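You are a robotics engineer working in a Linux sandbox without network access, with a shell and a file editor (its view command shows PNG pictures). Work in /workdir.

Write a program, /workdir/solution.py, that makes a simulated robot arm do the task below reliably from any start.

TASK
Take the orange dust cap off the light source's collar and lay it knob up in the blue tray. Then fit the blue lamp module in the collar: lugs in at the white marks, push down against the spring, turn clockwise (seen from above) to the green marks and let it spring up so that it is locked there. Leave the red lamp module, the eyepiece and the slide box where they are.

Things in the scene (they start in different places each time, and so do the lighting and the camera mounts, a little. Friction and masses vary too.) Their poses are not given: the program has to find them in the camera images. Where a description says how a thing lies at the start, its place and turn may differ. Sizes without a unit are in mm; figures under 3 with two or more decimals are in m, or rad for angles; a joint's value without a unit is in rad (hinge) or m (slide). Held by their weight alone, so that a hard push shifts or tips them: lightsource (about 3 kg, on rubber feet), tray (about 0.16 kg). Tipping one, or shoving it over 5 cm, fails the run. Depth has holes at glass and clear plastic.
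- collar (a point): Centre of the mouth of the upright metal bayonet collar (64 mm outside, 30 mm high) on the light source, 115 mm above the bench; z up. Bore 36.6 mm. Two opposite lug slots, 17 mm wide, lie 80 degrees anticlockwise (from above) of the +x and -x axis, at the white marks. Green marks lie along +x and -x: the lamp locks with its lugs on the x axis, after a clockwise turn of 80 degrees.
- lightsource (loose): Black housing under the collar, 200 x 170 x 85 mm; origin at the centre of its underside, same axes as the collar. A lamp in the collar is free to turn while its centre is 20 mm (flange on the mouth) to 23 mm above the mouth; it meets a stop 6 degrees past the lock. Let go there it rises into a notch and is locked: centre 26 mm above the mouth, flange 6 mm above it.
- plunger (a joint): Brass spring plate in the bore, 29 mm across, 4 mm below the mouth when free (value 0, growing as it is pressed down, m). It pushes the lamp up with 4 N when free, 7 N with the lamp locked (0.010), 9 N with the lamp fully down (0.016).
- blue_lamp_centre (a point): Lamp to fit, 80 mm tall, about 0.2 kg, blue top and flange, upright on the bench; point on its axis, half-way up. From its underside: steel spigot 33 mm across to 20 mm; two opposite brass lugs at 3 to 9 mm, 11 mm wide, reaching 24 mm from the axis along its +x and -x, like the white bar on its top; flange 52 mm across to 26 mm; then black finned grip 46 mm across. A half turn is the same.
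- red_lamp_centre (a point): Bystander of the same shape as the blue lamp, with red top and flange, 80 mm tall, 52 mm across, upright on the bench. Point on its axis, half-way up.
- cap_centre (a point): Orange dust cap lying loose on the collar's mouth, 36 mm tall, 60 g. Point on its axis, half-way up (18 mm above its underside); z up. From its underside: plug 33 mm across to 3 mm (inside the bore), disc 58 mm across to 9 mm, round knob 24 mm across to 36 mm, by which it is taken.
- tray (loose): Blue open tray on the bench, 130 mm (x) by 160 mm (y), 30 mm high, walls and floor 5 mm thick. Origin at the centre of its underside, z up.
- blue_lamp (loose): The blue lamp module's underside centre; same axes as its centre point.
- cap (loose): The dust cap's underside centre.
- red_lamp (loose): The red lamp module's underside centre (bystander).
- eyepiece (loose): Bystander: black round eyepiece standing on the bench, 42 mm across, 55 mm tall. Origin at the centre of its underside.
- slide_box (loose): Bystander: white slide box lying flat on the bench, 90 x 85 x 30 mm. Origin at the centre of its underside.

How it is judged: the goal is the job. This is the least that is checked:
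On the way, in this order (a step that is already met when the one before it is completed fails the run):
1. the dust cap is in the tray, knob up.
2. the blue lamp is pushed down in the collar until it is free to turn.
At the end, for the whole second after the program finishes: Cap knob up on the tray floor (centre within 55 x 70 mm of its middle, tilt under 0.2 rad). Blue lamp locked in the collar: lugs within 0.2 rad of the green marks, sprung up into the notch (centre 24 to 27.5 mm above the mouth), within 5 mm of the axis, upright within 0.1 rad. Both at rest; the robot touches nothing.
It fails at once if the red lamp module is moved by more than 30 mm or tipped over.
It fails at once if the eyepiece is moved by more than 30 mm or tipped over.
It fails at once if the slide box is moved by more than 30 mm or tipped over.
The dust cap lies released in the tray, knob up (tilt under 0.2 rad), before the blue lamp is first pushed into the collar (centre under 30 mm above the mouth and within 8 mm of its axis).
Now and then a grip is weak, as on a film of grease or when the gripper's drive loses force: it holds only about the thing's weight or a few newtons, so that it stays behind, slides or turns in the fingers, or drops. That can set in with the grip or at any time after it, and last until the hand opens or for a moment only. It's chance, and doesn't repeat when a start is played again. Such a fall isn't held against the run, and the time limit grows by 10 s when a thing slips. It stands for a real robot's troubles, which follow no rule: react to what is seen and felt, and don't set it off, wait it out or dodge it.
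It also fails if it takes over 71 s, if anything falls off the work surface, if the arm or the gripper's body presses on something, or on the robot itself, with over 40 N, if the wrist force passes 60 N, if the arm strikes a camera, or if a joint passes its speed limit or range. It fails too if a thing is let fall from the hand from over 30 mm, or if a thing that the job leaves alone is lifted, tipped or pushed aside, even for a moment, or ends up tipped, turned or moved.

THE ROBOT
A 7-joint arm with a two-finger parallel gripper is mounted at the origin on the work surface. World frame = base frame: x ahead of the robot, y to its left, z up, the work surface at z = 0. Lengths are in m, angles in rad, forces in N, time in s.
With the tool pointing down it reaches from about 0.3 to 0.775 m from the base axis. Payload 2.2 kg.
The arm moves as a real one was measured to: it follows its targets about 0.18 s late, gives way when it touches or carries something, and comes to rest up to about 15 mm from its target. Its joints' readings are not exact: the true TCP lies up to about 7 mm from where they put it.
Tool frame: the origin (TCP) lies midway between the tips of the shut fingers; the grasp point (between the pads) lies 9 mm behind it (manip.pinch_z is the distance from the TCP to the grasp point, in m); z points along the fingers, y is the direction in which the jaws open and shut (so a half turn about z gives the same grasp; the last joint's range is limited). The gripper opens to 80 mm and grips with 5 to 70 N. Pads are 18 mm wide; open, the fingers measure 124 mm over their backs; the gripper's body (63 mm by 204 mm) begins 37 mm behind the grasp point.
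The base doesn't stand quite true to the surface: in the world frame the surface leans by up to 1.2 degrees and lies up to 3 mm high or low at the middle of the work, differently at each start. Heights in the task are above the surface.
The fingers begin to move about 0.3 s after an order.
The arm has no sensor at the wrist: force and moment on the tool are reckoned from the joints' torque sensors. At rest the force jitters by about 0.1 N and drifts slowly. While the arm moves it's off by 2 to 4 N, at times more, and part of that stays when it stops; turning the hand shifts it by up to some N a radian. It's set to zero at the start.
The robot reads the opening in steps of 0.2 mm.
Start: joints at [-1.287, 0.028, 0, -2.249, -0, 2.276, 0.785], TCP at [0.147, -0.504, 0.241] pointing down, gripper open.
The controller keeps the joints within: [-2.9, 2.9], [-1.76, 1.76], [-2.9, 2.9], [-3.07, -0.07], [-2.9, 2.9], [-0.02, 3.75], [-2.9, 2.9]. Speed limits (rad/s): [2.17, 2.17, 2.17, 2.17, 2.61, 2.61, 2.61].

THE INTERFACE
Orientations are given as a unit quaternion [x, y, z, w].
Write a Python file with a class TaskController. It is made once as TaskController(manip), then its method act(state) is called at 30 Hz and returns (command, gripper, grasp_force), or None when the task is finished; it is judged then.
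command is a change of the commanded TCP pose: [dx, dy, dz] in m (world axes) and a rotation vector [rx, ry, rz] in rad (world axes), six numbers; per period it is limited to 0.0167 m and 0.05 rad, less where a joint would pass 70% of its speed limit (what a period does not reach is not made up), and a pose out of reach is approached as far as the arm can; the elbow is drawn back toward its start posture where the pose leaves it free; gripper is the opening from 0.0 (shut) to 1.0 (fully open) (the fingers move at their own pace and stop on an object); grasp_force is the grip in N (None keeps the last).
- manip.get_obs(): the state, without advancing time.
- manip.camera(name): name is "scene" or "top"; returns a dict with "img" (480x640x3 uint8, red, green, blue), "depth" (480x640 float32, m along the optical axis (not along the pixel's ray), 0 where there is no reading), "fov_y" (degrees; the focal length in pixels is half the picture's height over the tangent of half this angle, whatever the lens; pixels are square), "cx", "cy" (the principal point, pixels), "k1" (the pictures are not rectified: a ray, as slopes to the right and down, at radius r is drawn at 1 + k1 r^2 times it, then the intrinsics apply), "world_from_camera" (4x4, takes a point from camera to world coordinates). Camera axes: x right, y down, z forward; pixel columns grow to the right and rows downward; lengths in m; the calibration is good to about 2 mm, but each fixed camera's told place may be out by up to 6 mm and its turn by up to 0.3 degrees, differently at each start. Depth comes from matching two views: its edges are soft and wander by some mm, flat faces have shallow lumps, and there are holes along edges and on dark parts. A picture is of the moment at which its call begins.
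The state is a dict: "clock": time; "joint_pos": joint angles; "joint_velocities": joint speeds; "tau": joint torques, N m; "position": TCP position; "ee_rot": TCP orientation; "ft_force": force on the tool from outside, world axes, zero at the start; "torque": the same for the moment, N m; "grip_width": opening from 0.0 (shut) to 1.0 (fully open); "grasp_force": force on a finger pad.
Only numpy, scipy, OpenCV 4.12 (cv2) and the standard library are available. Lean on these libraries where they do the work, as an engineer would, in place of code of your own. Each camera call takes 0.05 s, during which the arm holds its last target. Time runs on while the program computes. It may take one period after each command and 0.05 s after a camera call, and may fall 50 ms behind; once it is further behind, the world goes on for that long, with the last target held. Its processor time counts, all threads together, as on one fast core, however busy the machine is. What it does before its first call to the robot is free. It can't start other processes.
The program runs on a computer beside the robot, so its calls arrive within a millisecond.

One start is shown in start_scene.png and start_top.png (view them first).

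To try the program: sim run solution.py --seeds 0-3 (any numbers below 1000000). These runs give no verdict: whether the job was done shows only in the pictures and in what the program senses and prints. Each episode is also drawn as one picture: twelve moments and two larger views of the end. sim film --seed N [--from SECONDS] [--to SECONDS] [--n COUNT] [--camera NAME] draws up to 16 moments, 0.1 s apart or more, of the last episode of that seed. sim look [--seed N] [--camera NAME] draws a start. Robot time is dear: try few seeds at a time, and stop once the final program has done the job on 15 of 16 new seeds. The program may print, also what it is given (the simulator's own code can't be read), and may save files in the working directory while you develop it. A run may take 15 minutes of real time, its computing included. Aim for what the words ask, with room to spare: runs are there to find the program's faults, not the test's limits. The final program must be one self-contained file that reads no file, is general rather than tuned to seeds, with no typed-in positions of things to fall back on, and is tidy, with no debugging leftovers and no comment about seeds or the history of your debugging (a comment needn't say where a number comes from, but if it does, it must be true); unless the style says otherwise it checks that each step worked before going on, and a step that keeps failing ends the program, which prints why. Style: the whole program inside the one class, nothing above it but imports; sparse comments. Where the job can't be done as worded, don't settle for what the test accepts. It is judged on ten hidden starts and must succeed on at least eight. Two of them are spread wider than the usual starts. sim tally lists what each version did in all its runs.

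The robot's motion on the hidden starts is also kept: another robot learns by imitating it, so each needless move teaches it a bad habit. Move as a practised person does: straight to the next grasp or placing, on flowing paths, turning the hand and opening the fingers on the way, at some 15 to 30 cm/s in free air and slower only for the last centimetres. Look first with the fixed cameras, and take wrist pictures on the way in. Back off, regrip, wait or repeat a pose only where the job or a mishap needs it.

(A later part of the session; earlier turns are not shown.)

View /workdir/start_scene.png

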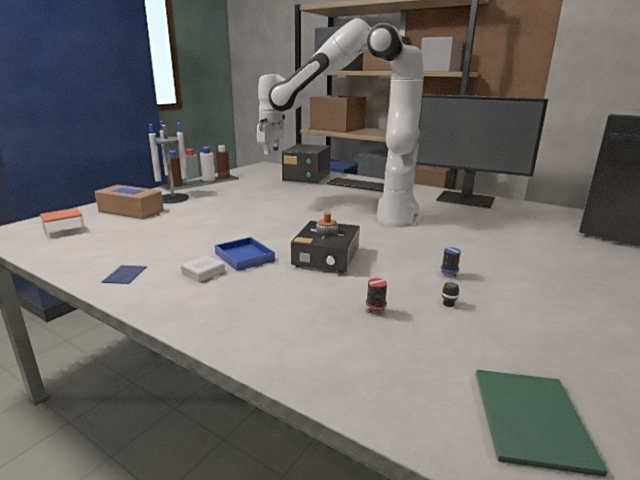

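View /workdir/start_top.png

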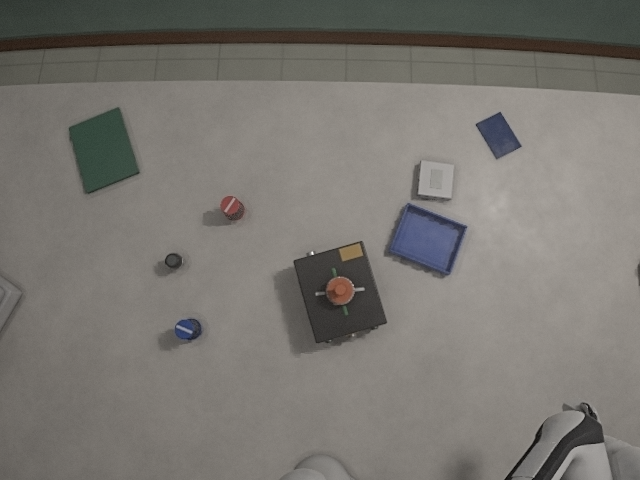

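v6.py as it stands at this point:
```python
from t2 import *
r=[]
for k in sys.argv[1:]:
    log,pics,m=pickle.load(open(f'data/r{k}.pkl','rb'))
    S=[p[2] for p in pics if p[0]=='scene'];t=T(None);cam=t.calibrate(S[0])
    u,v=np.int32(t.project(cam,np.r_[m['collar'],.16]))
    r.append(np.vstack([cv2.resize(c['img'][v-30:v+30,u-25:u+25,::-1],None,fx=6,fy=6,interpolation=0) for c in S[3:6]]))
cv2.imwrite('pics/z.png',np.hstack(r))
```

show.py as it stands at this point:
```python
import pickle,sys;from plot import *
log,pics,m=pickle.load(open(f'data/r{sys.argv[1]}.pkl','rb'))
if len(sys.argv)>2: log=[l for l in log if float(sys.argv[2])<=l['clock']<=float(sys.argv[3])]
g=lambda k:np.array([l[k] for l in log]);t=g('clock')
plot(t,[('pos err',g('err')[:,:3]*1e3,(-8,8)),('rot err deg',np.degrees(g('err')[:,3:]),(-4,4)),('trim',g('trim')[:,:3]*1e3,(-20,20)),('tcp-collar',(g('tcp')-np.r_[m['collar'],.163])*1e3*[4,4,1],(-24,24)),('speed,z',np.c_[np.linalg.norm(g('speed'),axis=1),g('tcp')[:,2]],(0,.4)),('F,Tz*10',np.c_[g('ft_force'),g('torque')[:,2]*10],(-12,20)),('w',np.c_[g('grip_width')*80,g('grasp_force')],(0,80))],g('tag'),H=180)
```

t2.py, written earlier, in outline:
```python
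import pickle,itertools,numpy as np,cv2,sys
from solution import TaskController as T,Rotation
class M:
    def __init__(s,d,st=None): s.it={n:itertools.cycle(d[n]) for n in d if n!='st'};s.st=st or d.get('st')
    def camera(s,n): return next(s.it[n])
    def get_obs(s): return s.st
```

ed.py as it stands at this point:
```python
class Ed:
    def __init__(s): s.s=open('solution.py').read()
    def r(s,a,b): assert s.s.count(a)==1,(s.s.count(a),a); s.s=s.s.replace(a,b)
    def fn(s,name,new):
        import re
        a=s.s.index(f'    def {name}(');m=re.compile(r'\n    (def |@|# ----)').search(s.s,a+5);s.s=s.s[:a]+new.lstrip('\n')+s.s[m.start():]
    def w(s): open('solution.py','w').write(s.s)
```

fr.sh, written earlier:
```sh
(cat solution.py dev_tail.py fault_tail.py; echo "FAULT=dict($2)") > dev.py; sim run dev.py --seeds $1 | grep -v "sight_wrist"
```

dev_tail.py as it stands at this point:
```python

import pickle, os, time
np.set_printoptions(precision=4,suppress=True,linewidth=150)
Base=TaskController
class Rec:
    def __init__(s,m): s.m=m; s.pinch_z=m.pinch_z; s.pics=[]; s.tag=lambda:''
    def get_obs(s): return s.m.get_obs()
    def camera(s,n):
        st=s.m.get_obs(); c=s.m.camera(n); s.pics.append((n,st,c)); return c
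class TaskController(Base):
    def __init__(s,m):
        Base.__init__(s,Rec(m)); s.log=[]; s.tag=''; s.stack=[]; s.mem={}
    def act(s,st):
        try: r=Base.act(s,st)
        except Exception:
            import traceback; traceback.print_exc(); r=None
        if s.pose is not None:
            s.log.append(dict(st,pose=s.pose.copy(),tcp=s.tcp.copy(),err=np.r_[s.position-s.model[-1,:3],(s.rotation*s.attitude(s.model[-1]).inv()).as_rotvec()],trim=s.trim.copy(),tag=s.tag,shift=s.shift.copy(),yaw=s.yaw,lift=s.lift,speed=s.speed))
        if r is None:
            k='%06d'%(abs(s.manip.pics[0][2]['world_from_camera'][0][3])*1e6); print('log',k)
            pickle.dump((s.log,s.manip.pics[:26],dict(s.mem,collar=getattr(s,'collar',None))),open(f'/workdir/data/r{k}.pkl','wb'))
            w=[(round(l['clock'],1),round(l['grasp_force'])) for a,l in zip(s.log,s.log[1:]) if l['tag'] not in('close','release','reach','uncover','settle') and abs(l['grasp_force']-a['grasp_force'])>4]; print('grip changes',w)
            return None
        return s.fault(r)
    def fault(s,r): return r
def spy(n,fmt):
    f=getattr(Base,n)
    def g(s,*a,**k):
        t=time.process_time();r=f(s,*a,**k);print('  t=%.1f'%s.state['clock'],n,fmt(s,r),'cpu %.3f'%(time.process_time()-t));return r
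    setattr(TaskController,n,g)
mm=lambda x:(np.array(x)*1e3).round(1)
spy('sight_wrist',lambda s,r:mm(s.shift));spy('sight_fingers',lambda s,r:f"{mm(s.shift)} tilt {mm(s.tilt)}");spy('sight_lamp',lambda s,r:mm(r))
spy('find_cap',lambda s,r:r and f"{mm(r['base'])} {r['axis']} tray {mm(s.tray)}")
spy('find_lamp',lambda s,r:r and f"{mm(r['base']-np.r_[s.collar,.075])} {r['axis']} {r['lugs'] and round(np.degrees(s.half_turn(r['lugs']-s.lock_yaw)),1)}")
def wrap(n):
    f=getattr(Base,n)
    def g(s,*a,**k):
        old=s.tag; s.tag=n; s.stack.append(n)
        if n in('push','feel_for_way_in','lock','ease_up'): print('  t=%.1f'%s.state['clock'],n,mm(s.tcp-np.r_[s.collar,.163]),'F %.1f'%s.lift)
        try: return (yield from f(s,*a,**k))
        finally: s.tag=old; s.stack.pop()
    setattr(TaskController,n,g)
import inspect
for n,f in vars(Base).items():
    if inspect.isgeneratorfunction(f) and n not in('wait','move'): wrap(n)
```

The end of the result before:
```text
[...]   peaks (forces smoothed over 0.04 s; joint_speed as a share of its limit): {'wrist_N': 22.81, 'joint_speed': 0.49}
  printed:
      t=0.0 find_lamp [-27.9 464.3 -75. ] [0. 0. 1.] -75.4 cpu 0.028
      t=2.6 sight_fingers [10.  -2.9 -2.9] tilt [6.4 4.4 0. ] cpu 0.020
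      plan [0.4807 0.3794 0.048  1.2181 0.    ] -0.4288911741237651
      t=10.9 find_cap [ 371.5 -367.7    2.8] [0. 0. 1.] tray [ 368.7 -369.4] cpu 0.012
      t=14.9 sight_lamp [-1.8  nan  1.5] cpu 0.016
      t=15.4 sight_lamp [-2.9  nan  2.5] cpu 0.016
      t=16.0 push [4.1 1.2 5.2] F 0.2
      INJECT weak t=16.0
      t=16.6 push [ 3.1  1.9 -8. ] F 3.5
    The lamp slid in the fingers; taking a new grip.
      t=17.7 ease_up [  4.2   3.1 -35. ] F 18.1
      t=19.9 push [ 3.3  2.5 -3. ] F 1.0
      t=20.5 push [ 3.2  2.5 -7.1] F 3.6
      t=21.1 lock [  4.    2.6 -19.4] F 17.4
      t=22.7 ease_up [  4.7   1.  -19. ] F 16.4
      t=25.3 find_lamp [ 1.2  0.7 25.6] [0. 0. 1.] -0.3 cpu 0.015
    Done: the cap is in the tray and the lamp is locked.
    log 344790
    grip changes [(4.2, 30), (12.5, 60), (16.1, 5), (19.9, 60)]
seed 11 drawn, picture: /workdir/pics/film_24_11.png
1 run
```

```bash
cd /workdir; sed -i 's/        if r is None:$/        if r is None or st["clock"]>globals().get("FAULT",{}).get("end",69):/' dev_tail.py; python3 v6.py 344790; sh fr.sh 10 "off=np.array([-.003,.003,0]),lug=.25,end=25" | tee /tmp/o; python3 show.py $(grep -oP 'log \K\d+' /tmp/o) 9 25
```

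View /workdir/pics/z.png

View /workdir/pics/p.png

```text
seed 10: ran (24.21 s, 0.09 s of it while the program computed)
  peaks (forces smoothed over 0.04 s; joint_speed as a share of its limit): {'wrist_N': 22.91, 'joint_speed': 0.5}
  printed:
      t=0.0 find_lamp [ -4.5 392.5 -75. ] [0. 0. 1.] 5.9 cpu 0.028
      t=2.6 sight_fingers [ 5.6 -5.4  4.4] tilt [13.8 15.5  0. ] cpu 0.026
      plan [0.5271 0.2697 0.048  2.7729 0.    ] -1.8478629639113335
      t=9.7 find_cap [ 484.6 -319.7    5. ] [0. 0. 1.] tray [ 479.7 -315.3] cpu 0.012
      t=13.4 sight_lamp [ 8.3  3.5 -0.5] cpu 0.019
      t=13.9 sight_lamp [ 7.8  2.8 -1. ] cpu 0.016
      t=14.6 push [ 1.1 -7.3  5. ] F -2.2
      t=15.3 feel_for_way_in [ 3.8 -7.9 -0.2] F 9.3
      t=17.8 push [-6.2 -3.9 -7.8] F 2.0
      t=18.5 lock [ -4.4  -3.3 -20. ] F 12.7
      t=20.1 ease_up [ -5.9   1.9 -20. ] F 15.1
      t=22.7 find_lamp [ 0.8 -1.  28.5] [0. 0. 1.] 0.7 cpu 0.020
    Done: the cap is in the tray and the lamp is locked.
    log 401490
    grip changes [(4.1, 30), (11.2, 60)]
seed 10 drawn, picture: /workdir/pics/film_25_10.png
1 run
```

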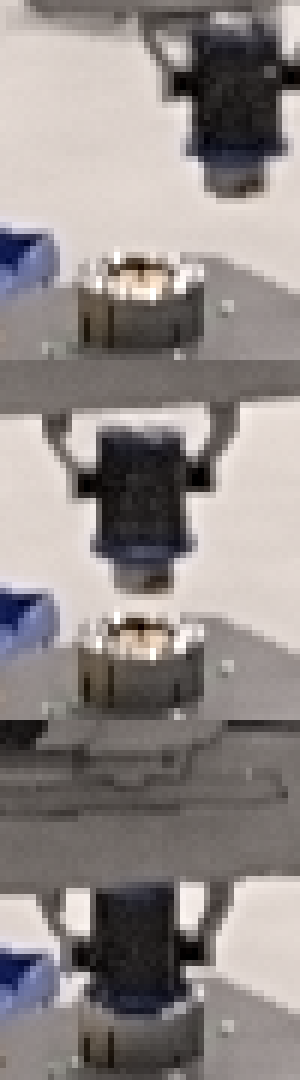

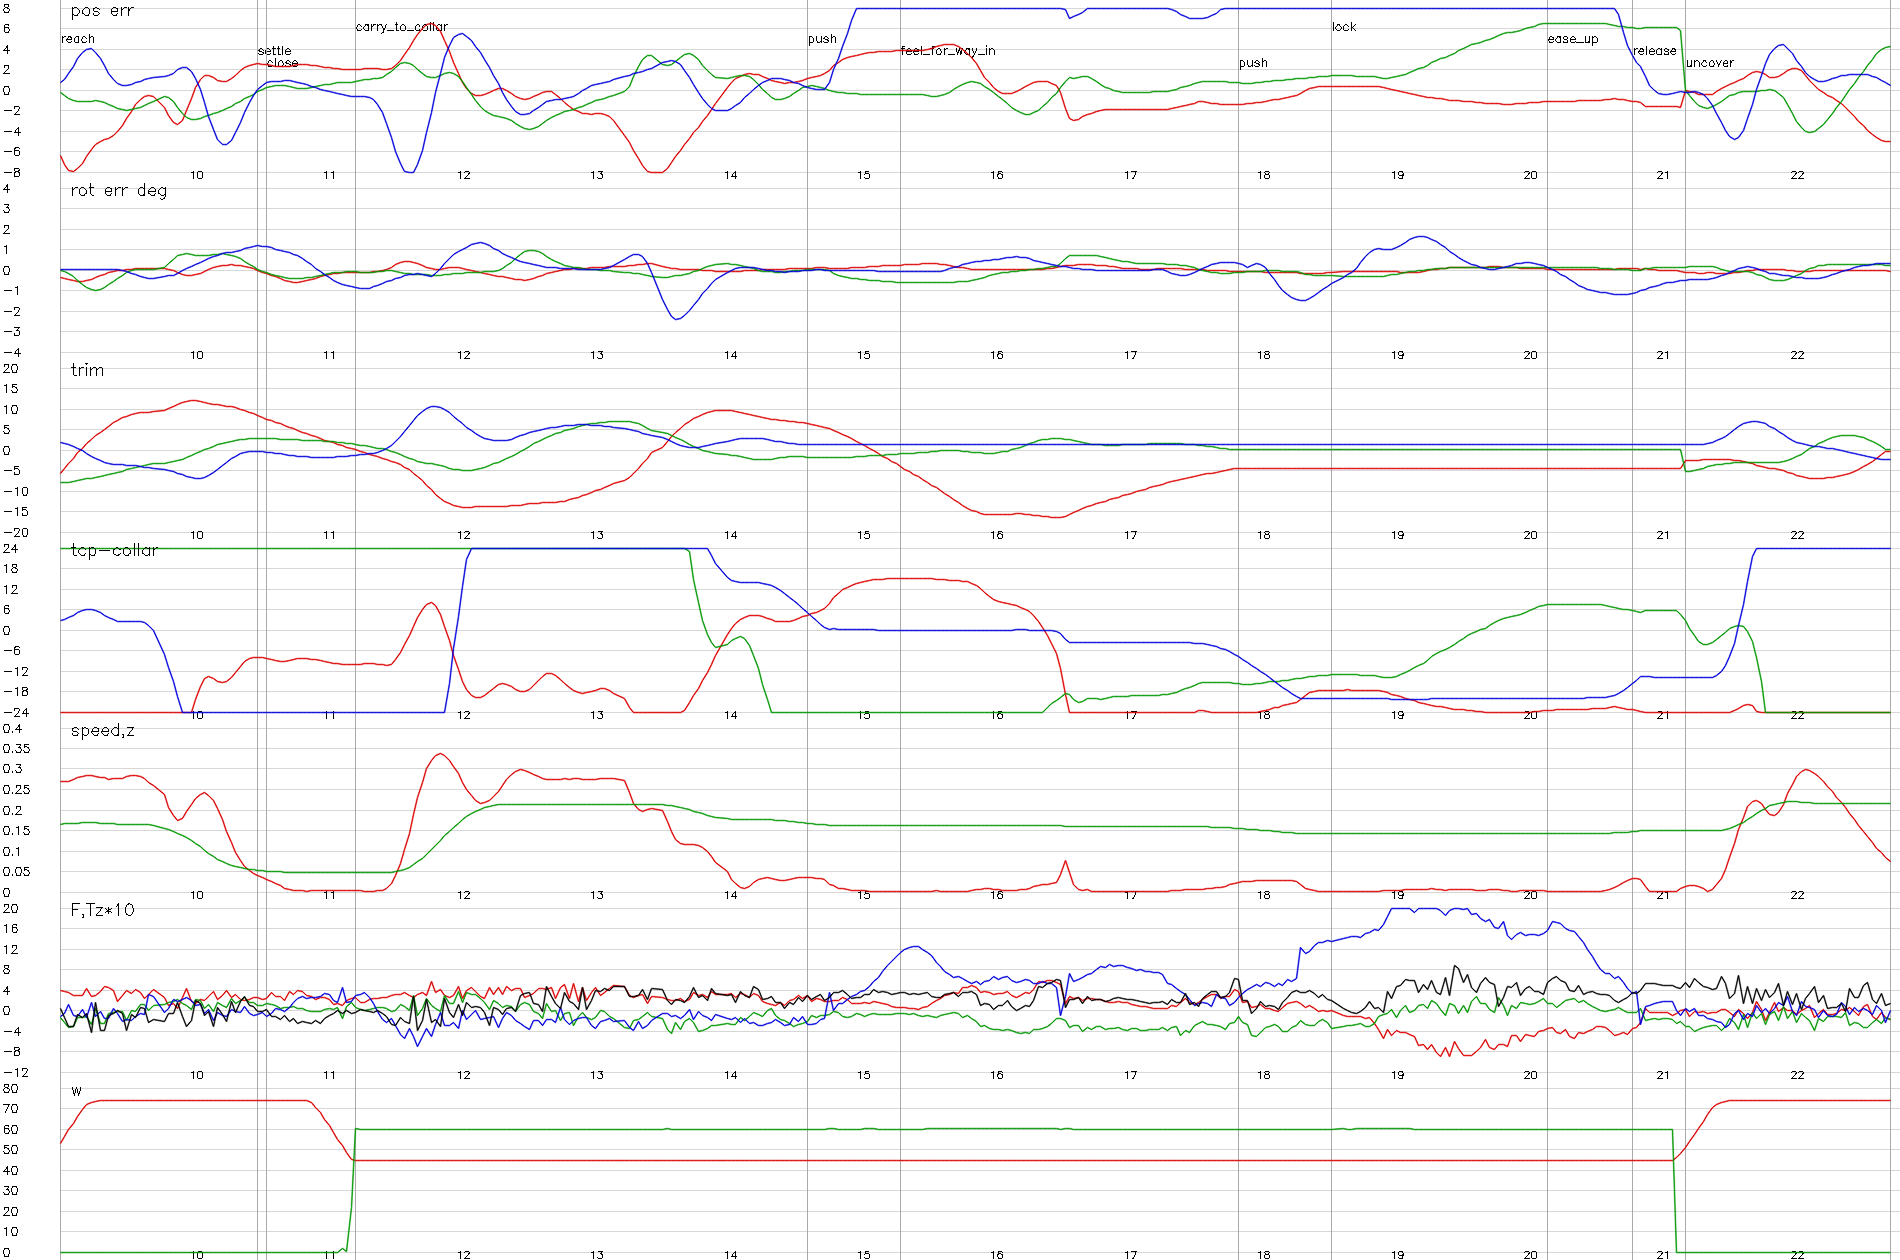

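```bash
cd /workdir; cat > t8.py <<'E'
from t2 import *
for k in sys.argv[1:]:
    log,pics,m=pickle.load(open(f'data/r{k}.pkl','rb'))
    p=T(M({'top':[x[2] for x in pics[:2]],'scene':[x[2] for x in pics[2:4]]},pics[0][1]));v=p.shoot('top',2);p.collar,p.lock_yaw=p.find_collar(v);p.register_scene_camera();p.start_servo(v['bench'])
    s=p.shoot('scene',2)
    def fl(s,xy,r,lo,hi):
        _,ac=p.sight_axes(s,xy);side,z=np.meshgrid(np.arange(-r-.012,r+.012,.0001),np.linspace(lo,hi,9))
        from scipy.ndimage import gaussian_filter1d as G
        e=np.linalg.norm(G(p.sample(s,np.dstack([xy+side[...,None]*ac,z])).mean(0),15,axis=0,order=1,mode='nearest'),axis=1);n=len(e)//2;a,b=side[0,e[:n].argmax()],side[0,n+e[n:].argmax()]
        return '%5.1f(w%.1f)'%((a+b)*500,(b-a)*1e3)
    print(k,'knob',fl(s,p.collar,.011,.135,.145),fl(s,p.collar,.011,.141,.149))
    for n,st,im in [x for x in pics if x[0]=='scene'][3:5]:
        p.manip=M({n:[im]},st);s=p.shoot(n);l=min(log,key=lambda l:abs(l['clock']-st['clock']));pos,rot=p.hand_in_bench(st);b=pos-l['shift']-[0,0,.047];z=p.flange_height(s,b[:2],b[2]-.026,b[2]+.016)
        print('    dz %.1f'%((z-b[2])*1e3),*[fl(s,b[:2],.024,z+a,z+c) for a,c in((.021,.026),(.023,.028),(.03,.036),(.036,.042))])
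E
python3 t8.py 344790 401490 388174 363349 357985 368243 347240
```

```text
344790 knob   0.0(w20.9)   0.0(w21.3)
    dz 1.0   1.1(w44.5)   0.9(w43.4)   0.8(w42.6)   0.7(w42.0)
    dz 2.5  -2.1(w45.6)  -1.5(w44.5)  -1.6(w43.6)  -1.7(w42.9)
401490 knob   1.5(w18.0)   1.1(w17.8)
    dz -3.5   3.5(w50.0)   3.5(w47.8)   3.5(w44.2)   3.2(w43.6)
    dz -4.0   2.9(w50.1)   3.0(w47.5)   3.0(w44.4)   3.0(w44.4)
388174 knob  -0.0(w21.8)  -0.1(w21.9)
    dz -0.5  -0.6(w49.4)  -0.2(w48.0)  -0.7(w43.7)  -7.6(w30.0)
    dz 0.0  -0.9(w49.7)  -0.5(w48.2)  -1.0(w45.3)   0.1(w47.0)
363349 knob  -0.0(w22.2)   0.0(w22.3)
    dz -2.5   4.1(w49.5)   4.2(w48.8)   4.1(w44.3)   3.5(w42.7)
    dz -3.0   4.5(w49.7)   4.5(w49.2)   4.8(w44.5)   0.3(w35.4)
357985 knob  -0.0(w21.8)   0.0(w21.9)
    dz -4.0   3.0(w49.3)   3.0(w47.9)   3.2(w44.1)   3.1(w44.0)
    dz -4.0   4.1(w49.5)   4.2(w48.3)   3.9(w43.6)   3.7(w43.2)
368243 knob  -0.0(w21.8)  -0.1(w22.0)
    dz -0.5   1.4(w49.6)   0.8(w49.0)   1.9(w42.8)   1.3(w43.0)
    dz -1.0   2.5(w49.8)   2.5(w48.6)   2.4(w44.2)   3.3(w45.6)
347240 knob  -0.0(w23.2)  -0.0(w23.0)
    dz -0.5   6.0(w50.5)   6.1(w49.5)   5.8(w43.8)   5.7(w43.0)
    dz 0.0   5.4(w50.7)   4.8(w49.2)   5.5(w44.2)   4.9(w42.2)
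```

```bash
cd /workdir; python3 - <<'E'
from ed import Ed
e=Ed()
e.r('''        first = 25 + np.argmax((edge[:-span] * edge[span:])[25:-25])
        a, b = (i - 25 + np.argmax(edge[i - 25:i + 26]) for i in (first, first + span))
        clear = abs(b - a - span) * pitch < 0.003 and''','''        first = slack + np.argmax((edge[:-span] * edge[span:])[slack:-slack])
        a, b = (i - slack + np.argmax(edge[i - slack:i + slack]) for i in (first, first + span))
        clear = abs(b - a - span) * pitch < 0.006 and''')
e.r('span = round(2 * radius / pitch)','span, slack = round((2 * radius - 0.003) / pitch), 40  # the bright bench eats into a dark outline')
e.r('self.by_flanks(view, xy, 0.025,','self.by_flanks(view, xy, 0.0255,')
e.r('''            xy = xy + across * np.nan_to_num(self.by_flanks(view, xy, 0.011, self.MOUTH + 0.02, self.MOUTH + 0.03))
''','''            aside = self.by_flanks(view, xy, self.KNOB_WIDTH / 2, self.MOUTH + 0.02, self.MOUTH + 0.03)
            if np.isnan(aside):
                u, z = np.meshgrid(np.arange(-0.05, 0.05, 0.001), self.MOUTH + np.arange(0, 0.03, 0.002))
                red, _, blue = self.sample(view, np.dstack([xy + u[..., None] * across, z])).T
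                aside = u.T[red - blue > (red - blue).max() / 2].mean()
            xy = xy + aside * across
''')
e.r('        out *= self.COVER_CENTRE[2] / (self.COVER_CENTRE[2] - z.mean())\n','')
e.r('[0.0035, 0.002, -0.2903]','[0.0045, 0.003, -0.2903]')
e.r('[0.01, 0.01, 0.03]','[0.015, 0.015, 0.03]')
e.r('self.wait(4.0)','self.wait(5.5)');e.r('0.007 * np.sqrt(tick * self.DT / 4.0)','0.0085 * np.sqrt(tick * self.DT / 5.5)');e.r('radius / 0.0025','radius / 0.0028')
e.r('np.minimum(room, 0.14)','np.minimum(room, 0.17)')
e.r('''        grasp, spot = poses[np.argmin(costs + 0.1 * abs(self.twist(poses.T) - np.pi / 2))], self.open_spot(point)
''','''        grasp = poses[np.argmin(costs + 0.1 * abs(self.twist(poses.T) - self.MID_TWIST))]
        to_top = 0.8 * np.sign(self.heading(grasp[3]) @ axis[:2])
        next_grasp = self.roomiest(self.poses_at(self.over(self.open_spot(point), 0.017), to_top), 0.08, self.twist(grasp))
''')
e.r('np.r_[spot, 0.017, self.bearing(spot) + np.pi / 2, grasp[4]]','np.r_[next_grasp[:4], grasp[4]]')
e.r('opening) + abs(self.twist(poses.T) - twist))]','opening) + 0.5 * abs(self.twist(poses.T) - twist))]')
e.w()
E
sh fr.sh 9 "lamp=.13"; sh fr.sh 12 "cap=.06";  sh fr.sh 13 "cap=.03,weak='lock'"
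```

```text
seed 9: ran (48.97 s, 1.52 s of it while the program computed)
  peaks (forces smoothed over 0.04 s; joint_speed as a share of its limit): {'wrist_N': 6.43, 'joint_speed': 0.7}
  printed:
      t=0.0 find_lamp [ 33.6 459.7 -75. ] [0. 0. 1.] -62.2 cpu 0.025
      t=2.6 sight_fingers [-2.3 -5.1  0.2] tilt [-2.2 -1.3  0. ] cpu 0.025
      plan [0.5743 0.3317 0.048  1.4238 0.    ] -0.659648868440836
      t=10.5 find_cap [ 470.1 -409.4    4.7] [0. 0. 1.] tray [ 467.8 -410. ] cpu 0.014
      INJECT lamp t=12.6
      t=14.2 find_lamp [ -5.1 416.7 -51.9] [-0.9832  0.1823 -0.0099] None cpu 0.195
      t=14.6 find_lamp [ -5.1 415.8 -52.5] [-0.9795  0.1998 -0.0255] None cpu 0.209
      t=23.0 find_lamp [112.2 281.2 -52.4] [-0.9992  0.0143 -0.0387] None cpu 0.170
      t=23.4 find_lamp [110.6 281.  -49. ] [-0.9954  0.0061 -0.0952] None cpu 0.202
      t=32.5 find_lamp [109.8 296.2 -48.1] [ 0.973   0.2064 -0.1032] None cpu 0.163
      t=32.9 find_lamp [109.7 295.6 -47.1] [ 0.9725  0.2069 -0.1066] None cpu 0.193
      t=39.9 find_lamp [116.9 297.7 -46.7] [ 0.9669  0.2245 -0.1212] None cpu 0.198
      t=40.4 find_lamp [117.4 298.7 -47.1] [ 0.977   0.1908 -0.095 ] None cpu 0.196
      t=46.8 find_lamp [117.2 299.5 -46.6] [ 0.969   0.2124 -0.1263] None cpu 0.172
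      t=47.2 find_lamp [117.9 300.7 -46.8] [ 0.9755  0.1943 -0.1034] None cpu 0.183
    Stopped: the lamp could not be locked in the collar.
    log 374770
    grip changes [(4.0, 30), (12.1, 60), (12.9, 0), (18.0, 50), (18.2, 16), (18.2, 9), (18.3, 70), (27.1, 58), (36.9, 29), (36.9, 50), (37.1, 16), (37.1, 65), (43.9, 46)]
seed 9 drawn, picture: /workdir/pics/film_26_9.png
1 run
seed 12: ran (41.91 s, 0.97 s of it while the program computed)
  peaks (forces smoothed over 0.04 s; joint_speed as a share of its limit): {'wrist_N': 3.98, 'joint_speed': 0.71}
  printed:
      t=0.0 find_lamp [-156.5  283.5  -75. ] [0. 0. 1.] -55.0 cpu 0.024
      t=2.9 sight_fingers [ 5.4 -5.   1.7] tilt [0.7 1.8 0. ] cpu 0.019
      INJECT cap t=5.1
      t=7.1 find_cap [ 428.  -123.4   26.6] [ 0.7177 -0.4944 -0.4905] tray [ 435.2 -310.2] cpu 0.128
      t=7.5 find_cap [ 428.1 -123.5   26.1] [ 0.7172 -0.4903 -0.4952] tray [ 435.2 -310.2] cpu 0.120
      t=15.5 find_cap [ 424.  -139.7   25.5] [ 0.827  -0.267  -0.4948] tray [ 435.2 -310.2] cpu 0.124
      t=15.9 find_cap [ 425.2 -139.4   26.2] [ 0.8113 -0.3073 -0.4974] tray [ 435.2 -310.2] cpu 0.137
      t=23.6 find_cap [ 423.8 -139.8   26.1] [ 0.8373 -0.2514 -0.4855] tray [ 435.2 -310.2] cpu 0.119
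      t=24.0 find_cap [ 425.3 -139.1   26.7] [ 0.8112 -0.2933 -0.5059] tray [ 435.2 -310.2] cpu 0.111
      t=31.7 find_cap [ 424.2 -139.8   25.6] [ 0.8364 -0.2605 -0.4823] tray [ 435.2 -310.2] cpu 0.116
      t=32.1 find_cap [ 425.1 -139.4   27.3] [ 0.8075 -0.3082 -0.503 ] tray [ 435.2 -310.2] cpu 0.132
      t=39.9 find_cap [ 425.2 -139.3   26.8] [ 0.8089 -0.3106 -0.4992] tray [ 435.2 -310.2] cpu 0.108
      t=40.3 find_cap [ 425.  -139.3   27.8] [ 0.8042 -0.3086 -0.508 ] tray [ 435.2 -310.2] cpu 0.108
    Stopped: the dust cap could not be laid in the tray.
    log 350886
    grip changes [(4.6, 30), (5.4, 0)]
seed 12 drawn, picture: /workdir/pics/film_27_12.png
1 run
seed 13: ran (26.91 s, 0.07 s of it while the program computed)
  peaks (forces smoothed over 0.04 s; joint_speed as a share of its limit): {'wrist_N': 16.95, 'joint_speed': 0.69}
  printed:
      t=0.0 find_lamp [-107.5  319.9  -75. ] [0. 0. 1.] 16.3 cpu 0.023
      t=3.1 sight_fingers [ 3.  -4.4 -1.8] tilt [-1.5  4.9  0. ] cpu 0.014
      INJECT cap t=5.0
      t=6.8 find_cap [ 455.3 -125.7   -1.8] [0. 0. 1.] tray [ 444.6 -241.8] cpu 0.008
      plan [0.396  0.4232 0.048  1.5685 0.    ] 1.1116281083256556
      t=15.8 find_cap [ 454.5 -248.7    3.5] [0. 0. 1.] tray [ 444.6 -241.8] cpu 0.004
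      t=19.3 sight_lamp [ 4.9 -0.5 -1. ] cpu 0.018
      t=19.8 sight_lamp [ 3.9  0.  -1. ] cpu 0.016
      t=20.4 push [-2.7 -2.1  5.5] F 0.0
      t=21.0 push [-3.7 -1.7 -8.7] F 4.7
      t=21.5 lock [ -3.6  -1.5 -19.2] F 16.4
      INJECT weak t=21.5
      t=23.1 ease_up [ -2.1  -1.3 -23.7] F 9.6
      t=25.4 find_lamp [ 1.   0.2 25.7] [0. 0. 1.] -1.4 cpu 0.020
    Done: the cap is in the tray and the lamp is locked.
    log 396436
    grip changes [(4.6, 30), (5.3, 0), (9.6, 30), (17.3, 60), (21.6, 5)]
seed 13 drawn, picture: /workdir/pics/film_28_13.png
1 run
```

```bash
cd /workdir; sim film --seed 9 --from 25.5 --to 32 --n 16; sim film --seed 12 --from 9 --to 15 --n 12; python3 - <<'E'
import pickle,numpy as np
np.set_printoptions(precision=3,suppress=True,linewidth=200)
for k,a,b in(('374770',25,32),('350886',8,15)):
    log=pickle.load(open(f'data/r{k}.pkl','rb'))[0]
    for l in log[::10]:
        if a<l['clock']<b: print('%.1f'%l['clock'],l['tag'],l['pose'],l['tcp'],l['err'][3:],l['joint_pos'].round(2),'%.0f %.1f'%(l['grip_width']*80,l['lift']))
E
```

```text
picture: /workdir/pics/part_0_9.png
picture: /workdir/pics/part_1_12.png
25.1 reach [ 0.6    0.153  0.026 -0.006 -0.8  ] [0.583 0.157 0.075] [0.005 0.245 0.008] [ 0.75  0.59 -0.54 -2.31 -0.45  3.38  1.61] 80 -1.0
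25.4 settle [ 0.6    0.153  0.014 -0.006 -0.8  ] [0.599 0.156 0.036] [-0.002  0.218 -0.012] [ 0.75  0.74 -0.53 -2.23 -0.37  3.44  1.61] 80 -0.6
25.7 settle [ 0.6    0.153  0.014 -0.006 -0.8  ] [0.603 0.152 0.031] [ 0.002  0.214 -0.006] [ 0.71  0.76 -0.5  -2.21 -0.32  3.45  1.56] 80 -0.3
26.1 settle [ 0.6    0.153  0.014 -0.006 -0.8  ] [0.605 0.155 0.03 ] [-0.001  0.208  0.001] [ 0.71  0.76 -0.48 -2.21 -0.26  3.46  1.5 ] 80 -1.7
26.4 close [ 0.6    0.153  0.014 -0.006 -0.8  ] [0.602 0.154 0.028] [-0.001  0.205  0.001] [ 0.71  0.76 -0.46 -2.23 -0.21  3.47  1.44] 80 -0.3
26.7 close [ 0.6    0.153  0.014 -0.006 -0.8  ] [0.6   0.153 0.027] [-0.001  0.204  0.001] [ 0.7   0.76 -0.45 -2.23 -0.16  3.48  1.4 ] 77 -0.9
27.1 put [ 0.6    0.153  0.015 -0.006 -0.8  ] [0.6   0.153 0.027] [0.001 0.203 0.   ] [ 0.69  0.75 -0.43 -2.23 -0.12  3.48  1.36] 45 -0.2
27.4 put [ 0.601  0.151  0.037 -0.006 -0.8  ] [0.601 0.153 0.033] [0.001 0.197 0.002] [ 0.68  0.73 -0.42 -2.24 -0.09  3.48  1.32] 45 -1.5
27.7 put [ 0.601  0.151  0.04  -0.186 -0.487] [0.594 0.148 0.044] [ 0.005  0.214 -0.011] [ 0.66  0.65 -0.39 -2.25 -0.06  3.3   1.3 ] 45 -3.0
28.1 put [ 0.601  0.15   0.042 -0.393 -0.125] [0.596 0.147 0.056] [0.03  0.186 0.01 ] [ 0.49  0.58 -0.22 -2.07  0.04  2.76  1.3 ] 45 -3.8
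28.4 put [ 0.601  0.15   0.044 -0.6    0.237] [0.599 0.15  0.064] [0.042 0.155 0.022] [ 0.34  0.65 -0.13 -1.81  0.2   2.28  1.32] 45 -3.0
28.7 put [ 0.601  0.15   0.046 -0.807  0.599] [0.601 0.151 0.061] [0.057 0.113 0.006] [ 0.18  0.78 -0.03 -1.56  0.38  1.94  1.4 ] 45 -4.6
29.1 put [ 0.601  0.15   0.05  -0.96   0.866] [0.603 0.15  0.06 ] [0.086 0.063 0.003] [-0.02  0.91  0.08 -1.42  0.57  1.73  1.45] 45 -5.1
29.4 release [ 0.602  0.147  0.071 -0.96   0.866] [0.606 0.149 0.069] [ 0.101  0.043 -0.   ] [-0.13  0.96  0.17 -1.39  0.64  1.66  1.48] 45 -5.3
29.7 release [ 0.602  0.147  0.071 -0.96   0.866] [0.61  0.157 0.091] [ 0.125  0.048 -0.012] [-0.14  0.93  0.21 -1.39  0.64  1.65  1.51] 46 -4.2
30.1 uncover [ 0.61   0.158  0.128 -0.96   0.866] [0.611 0.158 0.11 ] [ 0.14   0.053 -0.003] [-0.16  0.92  0.24 -1.38  0.63  1.62  1.52] 73 -4.5
30.4 uncover [ 0.609  0.161  0.201 -0.96   0.599] [0.618 0.156 0.169] [0.147 0.05  0.002] [-0.19  0.82  0.26 -1.38  0.6   1.59  1.58] 74 -5.1
30.7 uncover [ 0.588  0.214  0.215 -0.96   0.204] [0.607 0.181 0.234] [0.158 0.066 0.007] [-0.1   0.54  0.27 -1.59  0.45  1.79  1.72] 74 -1.6
31.1 uncover [ 0.562  0.277  0.215 -0.96   0.   ] [0.572 0.241 0.231] [0.145 0.091 0.007] [ 0.11  0.36  0.25 -1.82  0.17  2.1   1.99] 74 -1.9
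31.4 uncover [ 0.551  0.306  0.215 -0.96   0.   ] [0.551 0.287 0.232] [ 0.154  0.095 -0.008] [ 0.22  0.34  0.24 -1.86  0.11  2.15  2.13] 74 -1.9
31.7 settle [ 0.55   0.307  0.215 -0.96   0.   ] [0.546 0.303 0.232] [ 0.141  0.084 -0.004] [ 0.26  0.34  0.22 -1.85  0.11  2.16  2.16] 74 -2.5
8.3 reach [ 0.408 -0.252  0.188  0.113 -0.17 ] [ 0.405 -0.31   0.196] [ 0.009 -0.006  0.   ] [-0.63  0.05 -0.04 -2.35  0.08  2.44 -0.27] 74 -0.2
8.7 reach [ 0.428 -0.166  0.171 -0.244 -0.386] [ 0.417 -0.219  0.182] [-0.004  0.002  0.015] [-0.54 -0.07  0.05 -2.62  0.32  2.77  0.01] 78 0.8
9.0 reach [ 0.436 -0.129  0.1   -0.565 -0.579] [ 0.425 -0.142  0.161] [0.002 0.005 0.023] [-0.32 -0.04  0.13 -2.82  0.54  3.27  0.39] 78 1.3
9.4 reach [ 0.436 -0.129  0.036 -0.6   -0.6  ] [ 0.421 -0.13   0.086] [0.027 0.046 0.03 ] [-0.13  0.31  0.02 -2.81  0.49  3.69  0.75] 78 0.5
9.7 reach [ 0.436 -0.129  0.016 -0.6   -0.6  ] [ 0.428 -0.13   0.051] [0.018 0.044 0.007] [ 0.25  0.49 -0.4  -2.77  0.18  3.73  1.14] 78 0.7
10.0 settle [ 0.436 -0.129  0.016 -0.6   -0.6  ] [ 0.435 -0.129  0.045] [0.002 0.039 0.004] [ 0.43  0.57 -0.59 -2.75  0.03  3.73  1.34] 78 0.1
10.4 settle [ 0.436 -0.129  0.016 -0.6   -0.6  ] [ 0.436 -0.13   0.046] [0.001 0.035 0.003] [ 0.44  0.57 -0.6  -2.74  0.02  3.73  1.35] 78 -1.8
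10.7 settle [ 0.436 -0.129  0.016 -0.6   -0.6  ] [ 0.436 -0.129  0.046] [0.001 0.035 0.004] [ 0.44  0.57 -0.6  -2.74  0.02  3.73  1.35] 78 -1.1
11.0 close [ 0.436 -0.129  0.016 -0.6   -0.6  ] [ 0.436 -0.129  0.046] [0.001 0.035 0.004] [ 0.44  0.57 -0.6  -2.74  0.02  3.73  1.35] 78 -0.8
11.4 close [ 0.436 -0.129  0.016 -0.6   -0.6  ] [ 0.436 -0.129  0.046] [0.001 0.035 0.004] [ 0.44  0.57 -0.6  -2.74  0.02  3.73  1.35] 53 -1.0
11.7 close [ 0.436 -0.129  0.016 -0.6   -0.6  ] [ 0.437 -0.129  0.047] [0.001 0.031 0.005] [ 0.45  0.57 -0.61 -2.74  0.02  3.73  1.35] 19 1.6
12.0 close [ 0.436 -0.129  0.016 -0.6   -0.6  ] [ 0.438 -0.129  0.048] [-0.     0.028  0.005] [ 0.45  0.57 -0.61 -2.74  0.02  3.74  1.35] 0 1.9
12.4 release [ 0.436 -0.129  0.016 -0.6   -0.6  ] [ 0.438 -0.129  0.048] [-0.     0.028  0.005] [ 0.45  0.57 -0.61 -2.74  0.02  3.74  1.35] 0 0.8
12.7 uncover [ 0.436 -0.129  0.044 -0.6   -0.6  ] [ 0.438 -0.131  0.048] [-0.003  0.027  0.004] [ 0.45  0.57 -0.61 -2.74  0.02  3.74  1.35] 29 -0.1
13.0 uncover [ 0.436 -0.129  0.135 -0.6   -0.491] [ 0.447 -0.139  0.099] [-0.044  0.003 -0.012] [ 0.65  0.44 -0.81 -2.78  0.1   3.62  1.26] 62 -1.3
13.4 uncover [ 0.433 -0.136  0.207 -0.6   -0.297] [ 0.44  -0.134  0.151] [-0.094 -0.098 -0.021] [ 1.13  0.23 -1.23 -2.81  0.44  3.38  0.92] 78 0.1
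13.7 uncover [ 0.395 -0.205  0.215 -0.6   -0.084] [ 0.416 -0.144  0.16 ] [-0.134 -0.126 -0.004] [ 1.59  0.25 -1.72 -2.8   0.6   3.13  0.71] 78 -0.9
14.0 uncover [ 0.357 -0.272  0.215 -0.6    0.   ] [ 0.381 -0.223  0.182] [-0.168 -0.158 -0.003] [ 1.58  0.32 -1.99 -2.72  0.58  2.8   0.47] 78 0.8
14.4 uncover [ 0.341 -0.301  0.215 -0.6    0.   ] [ 0.347 -0.285  0.186] [-0.182 -0.149  0.001] [ 1.4   0.3  -1.99 -2.68  0.56  2.75  0.32] 78 0.4
14.7 settle [ 0.34  -0.302  0.215 -0.6    0.   ] [ 0.341 -0.303  0.184] [-0.177 -0.136  0.01 ] [ 1.28  0.29 -1.92 -2.66  0.56  2.74  0.26] 78 -0.0
```

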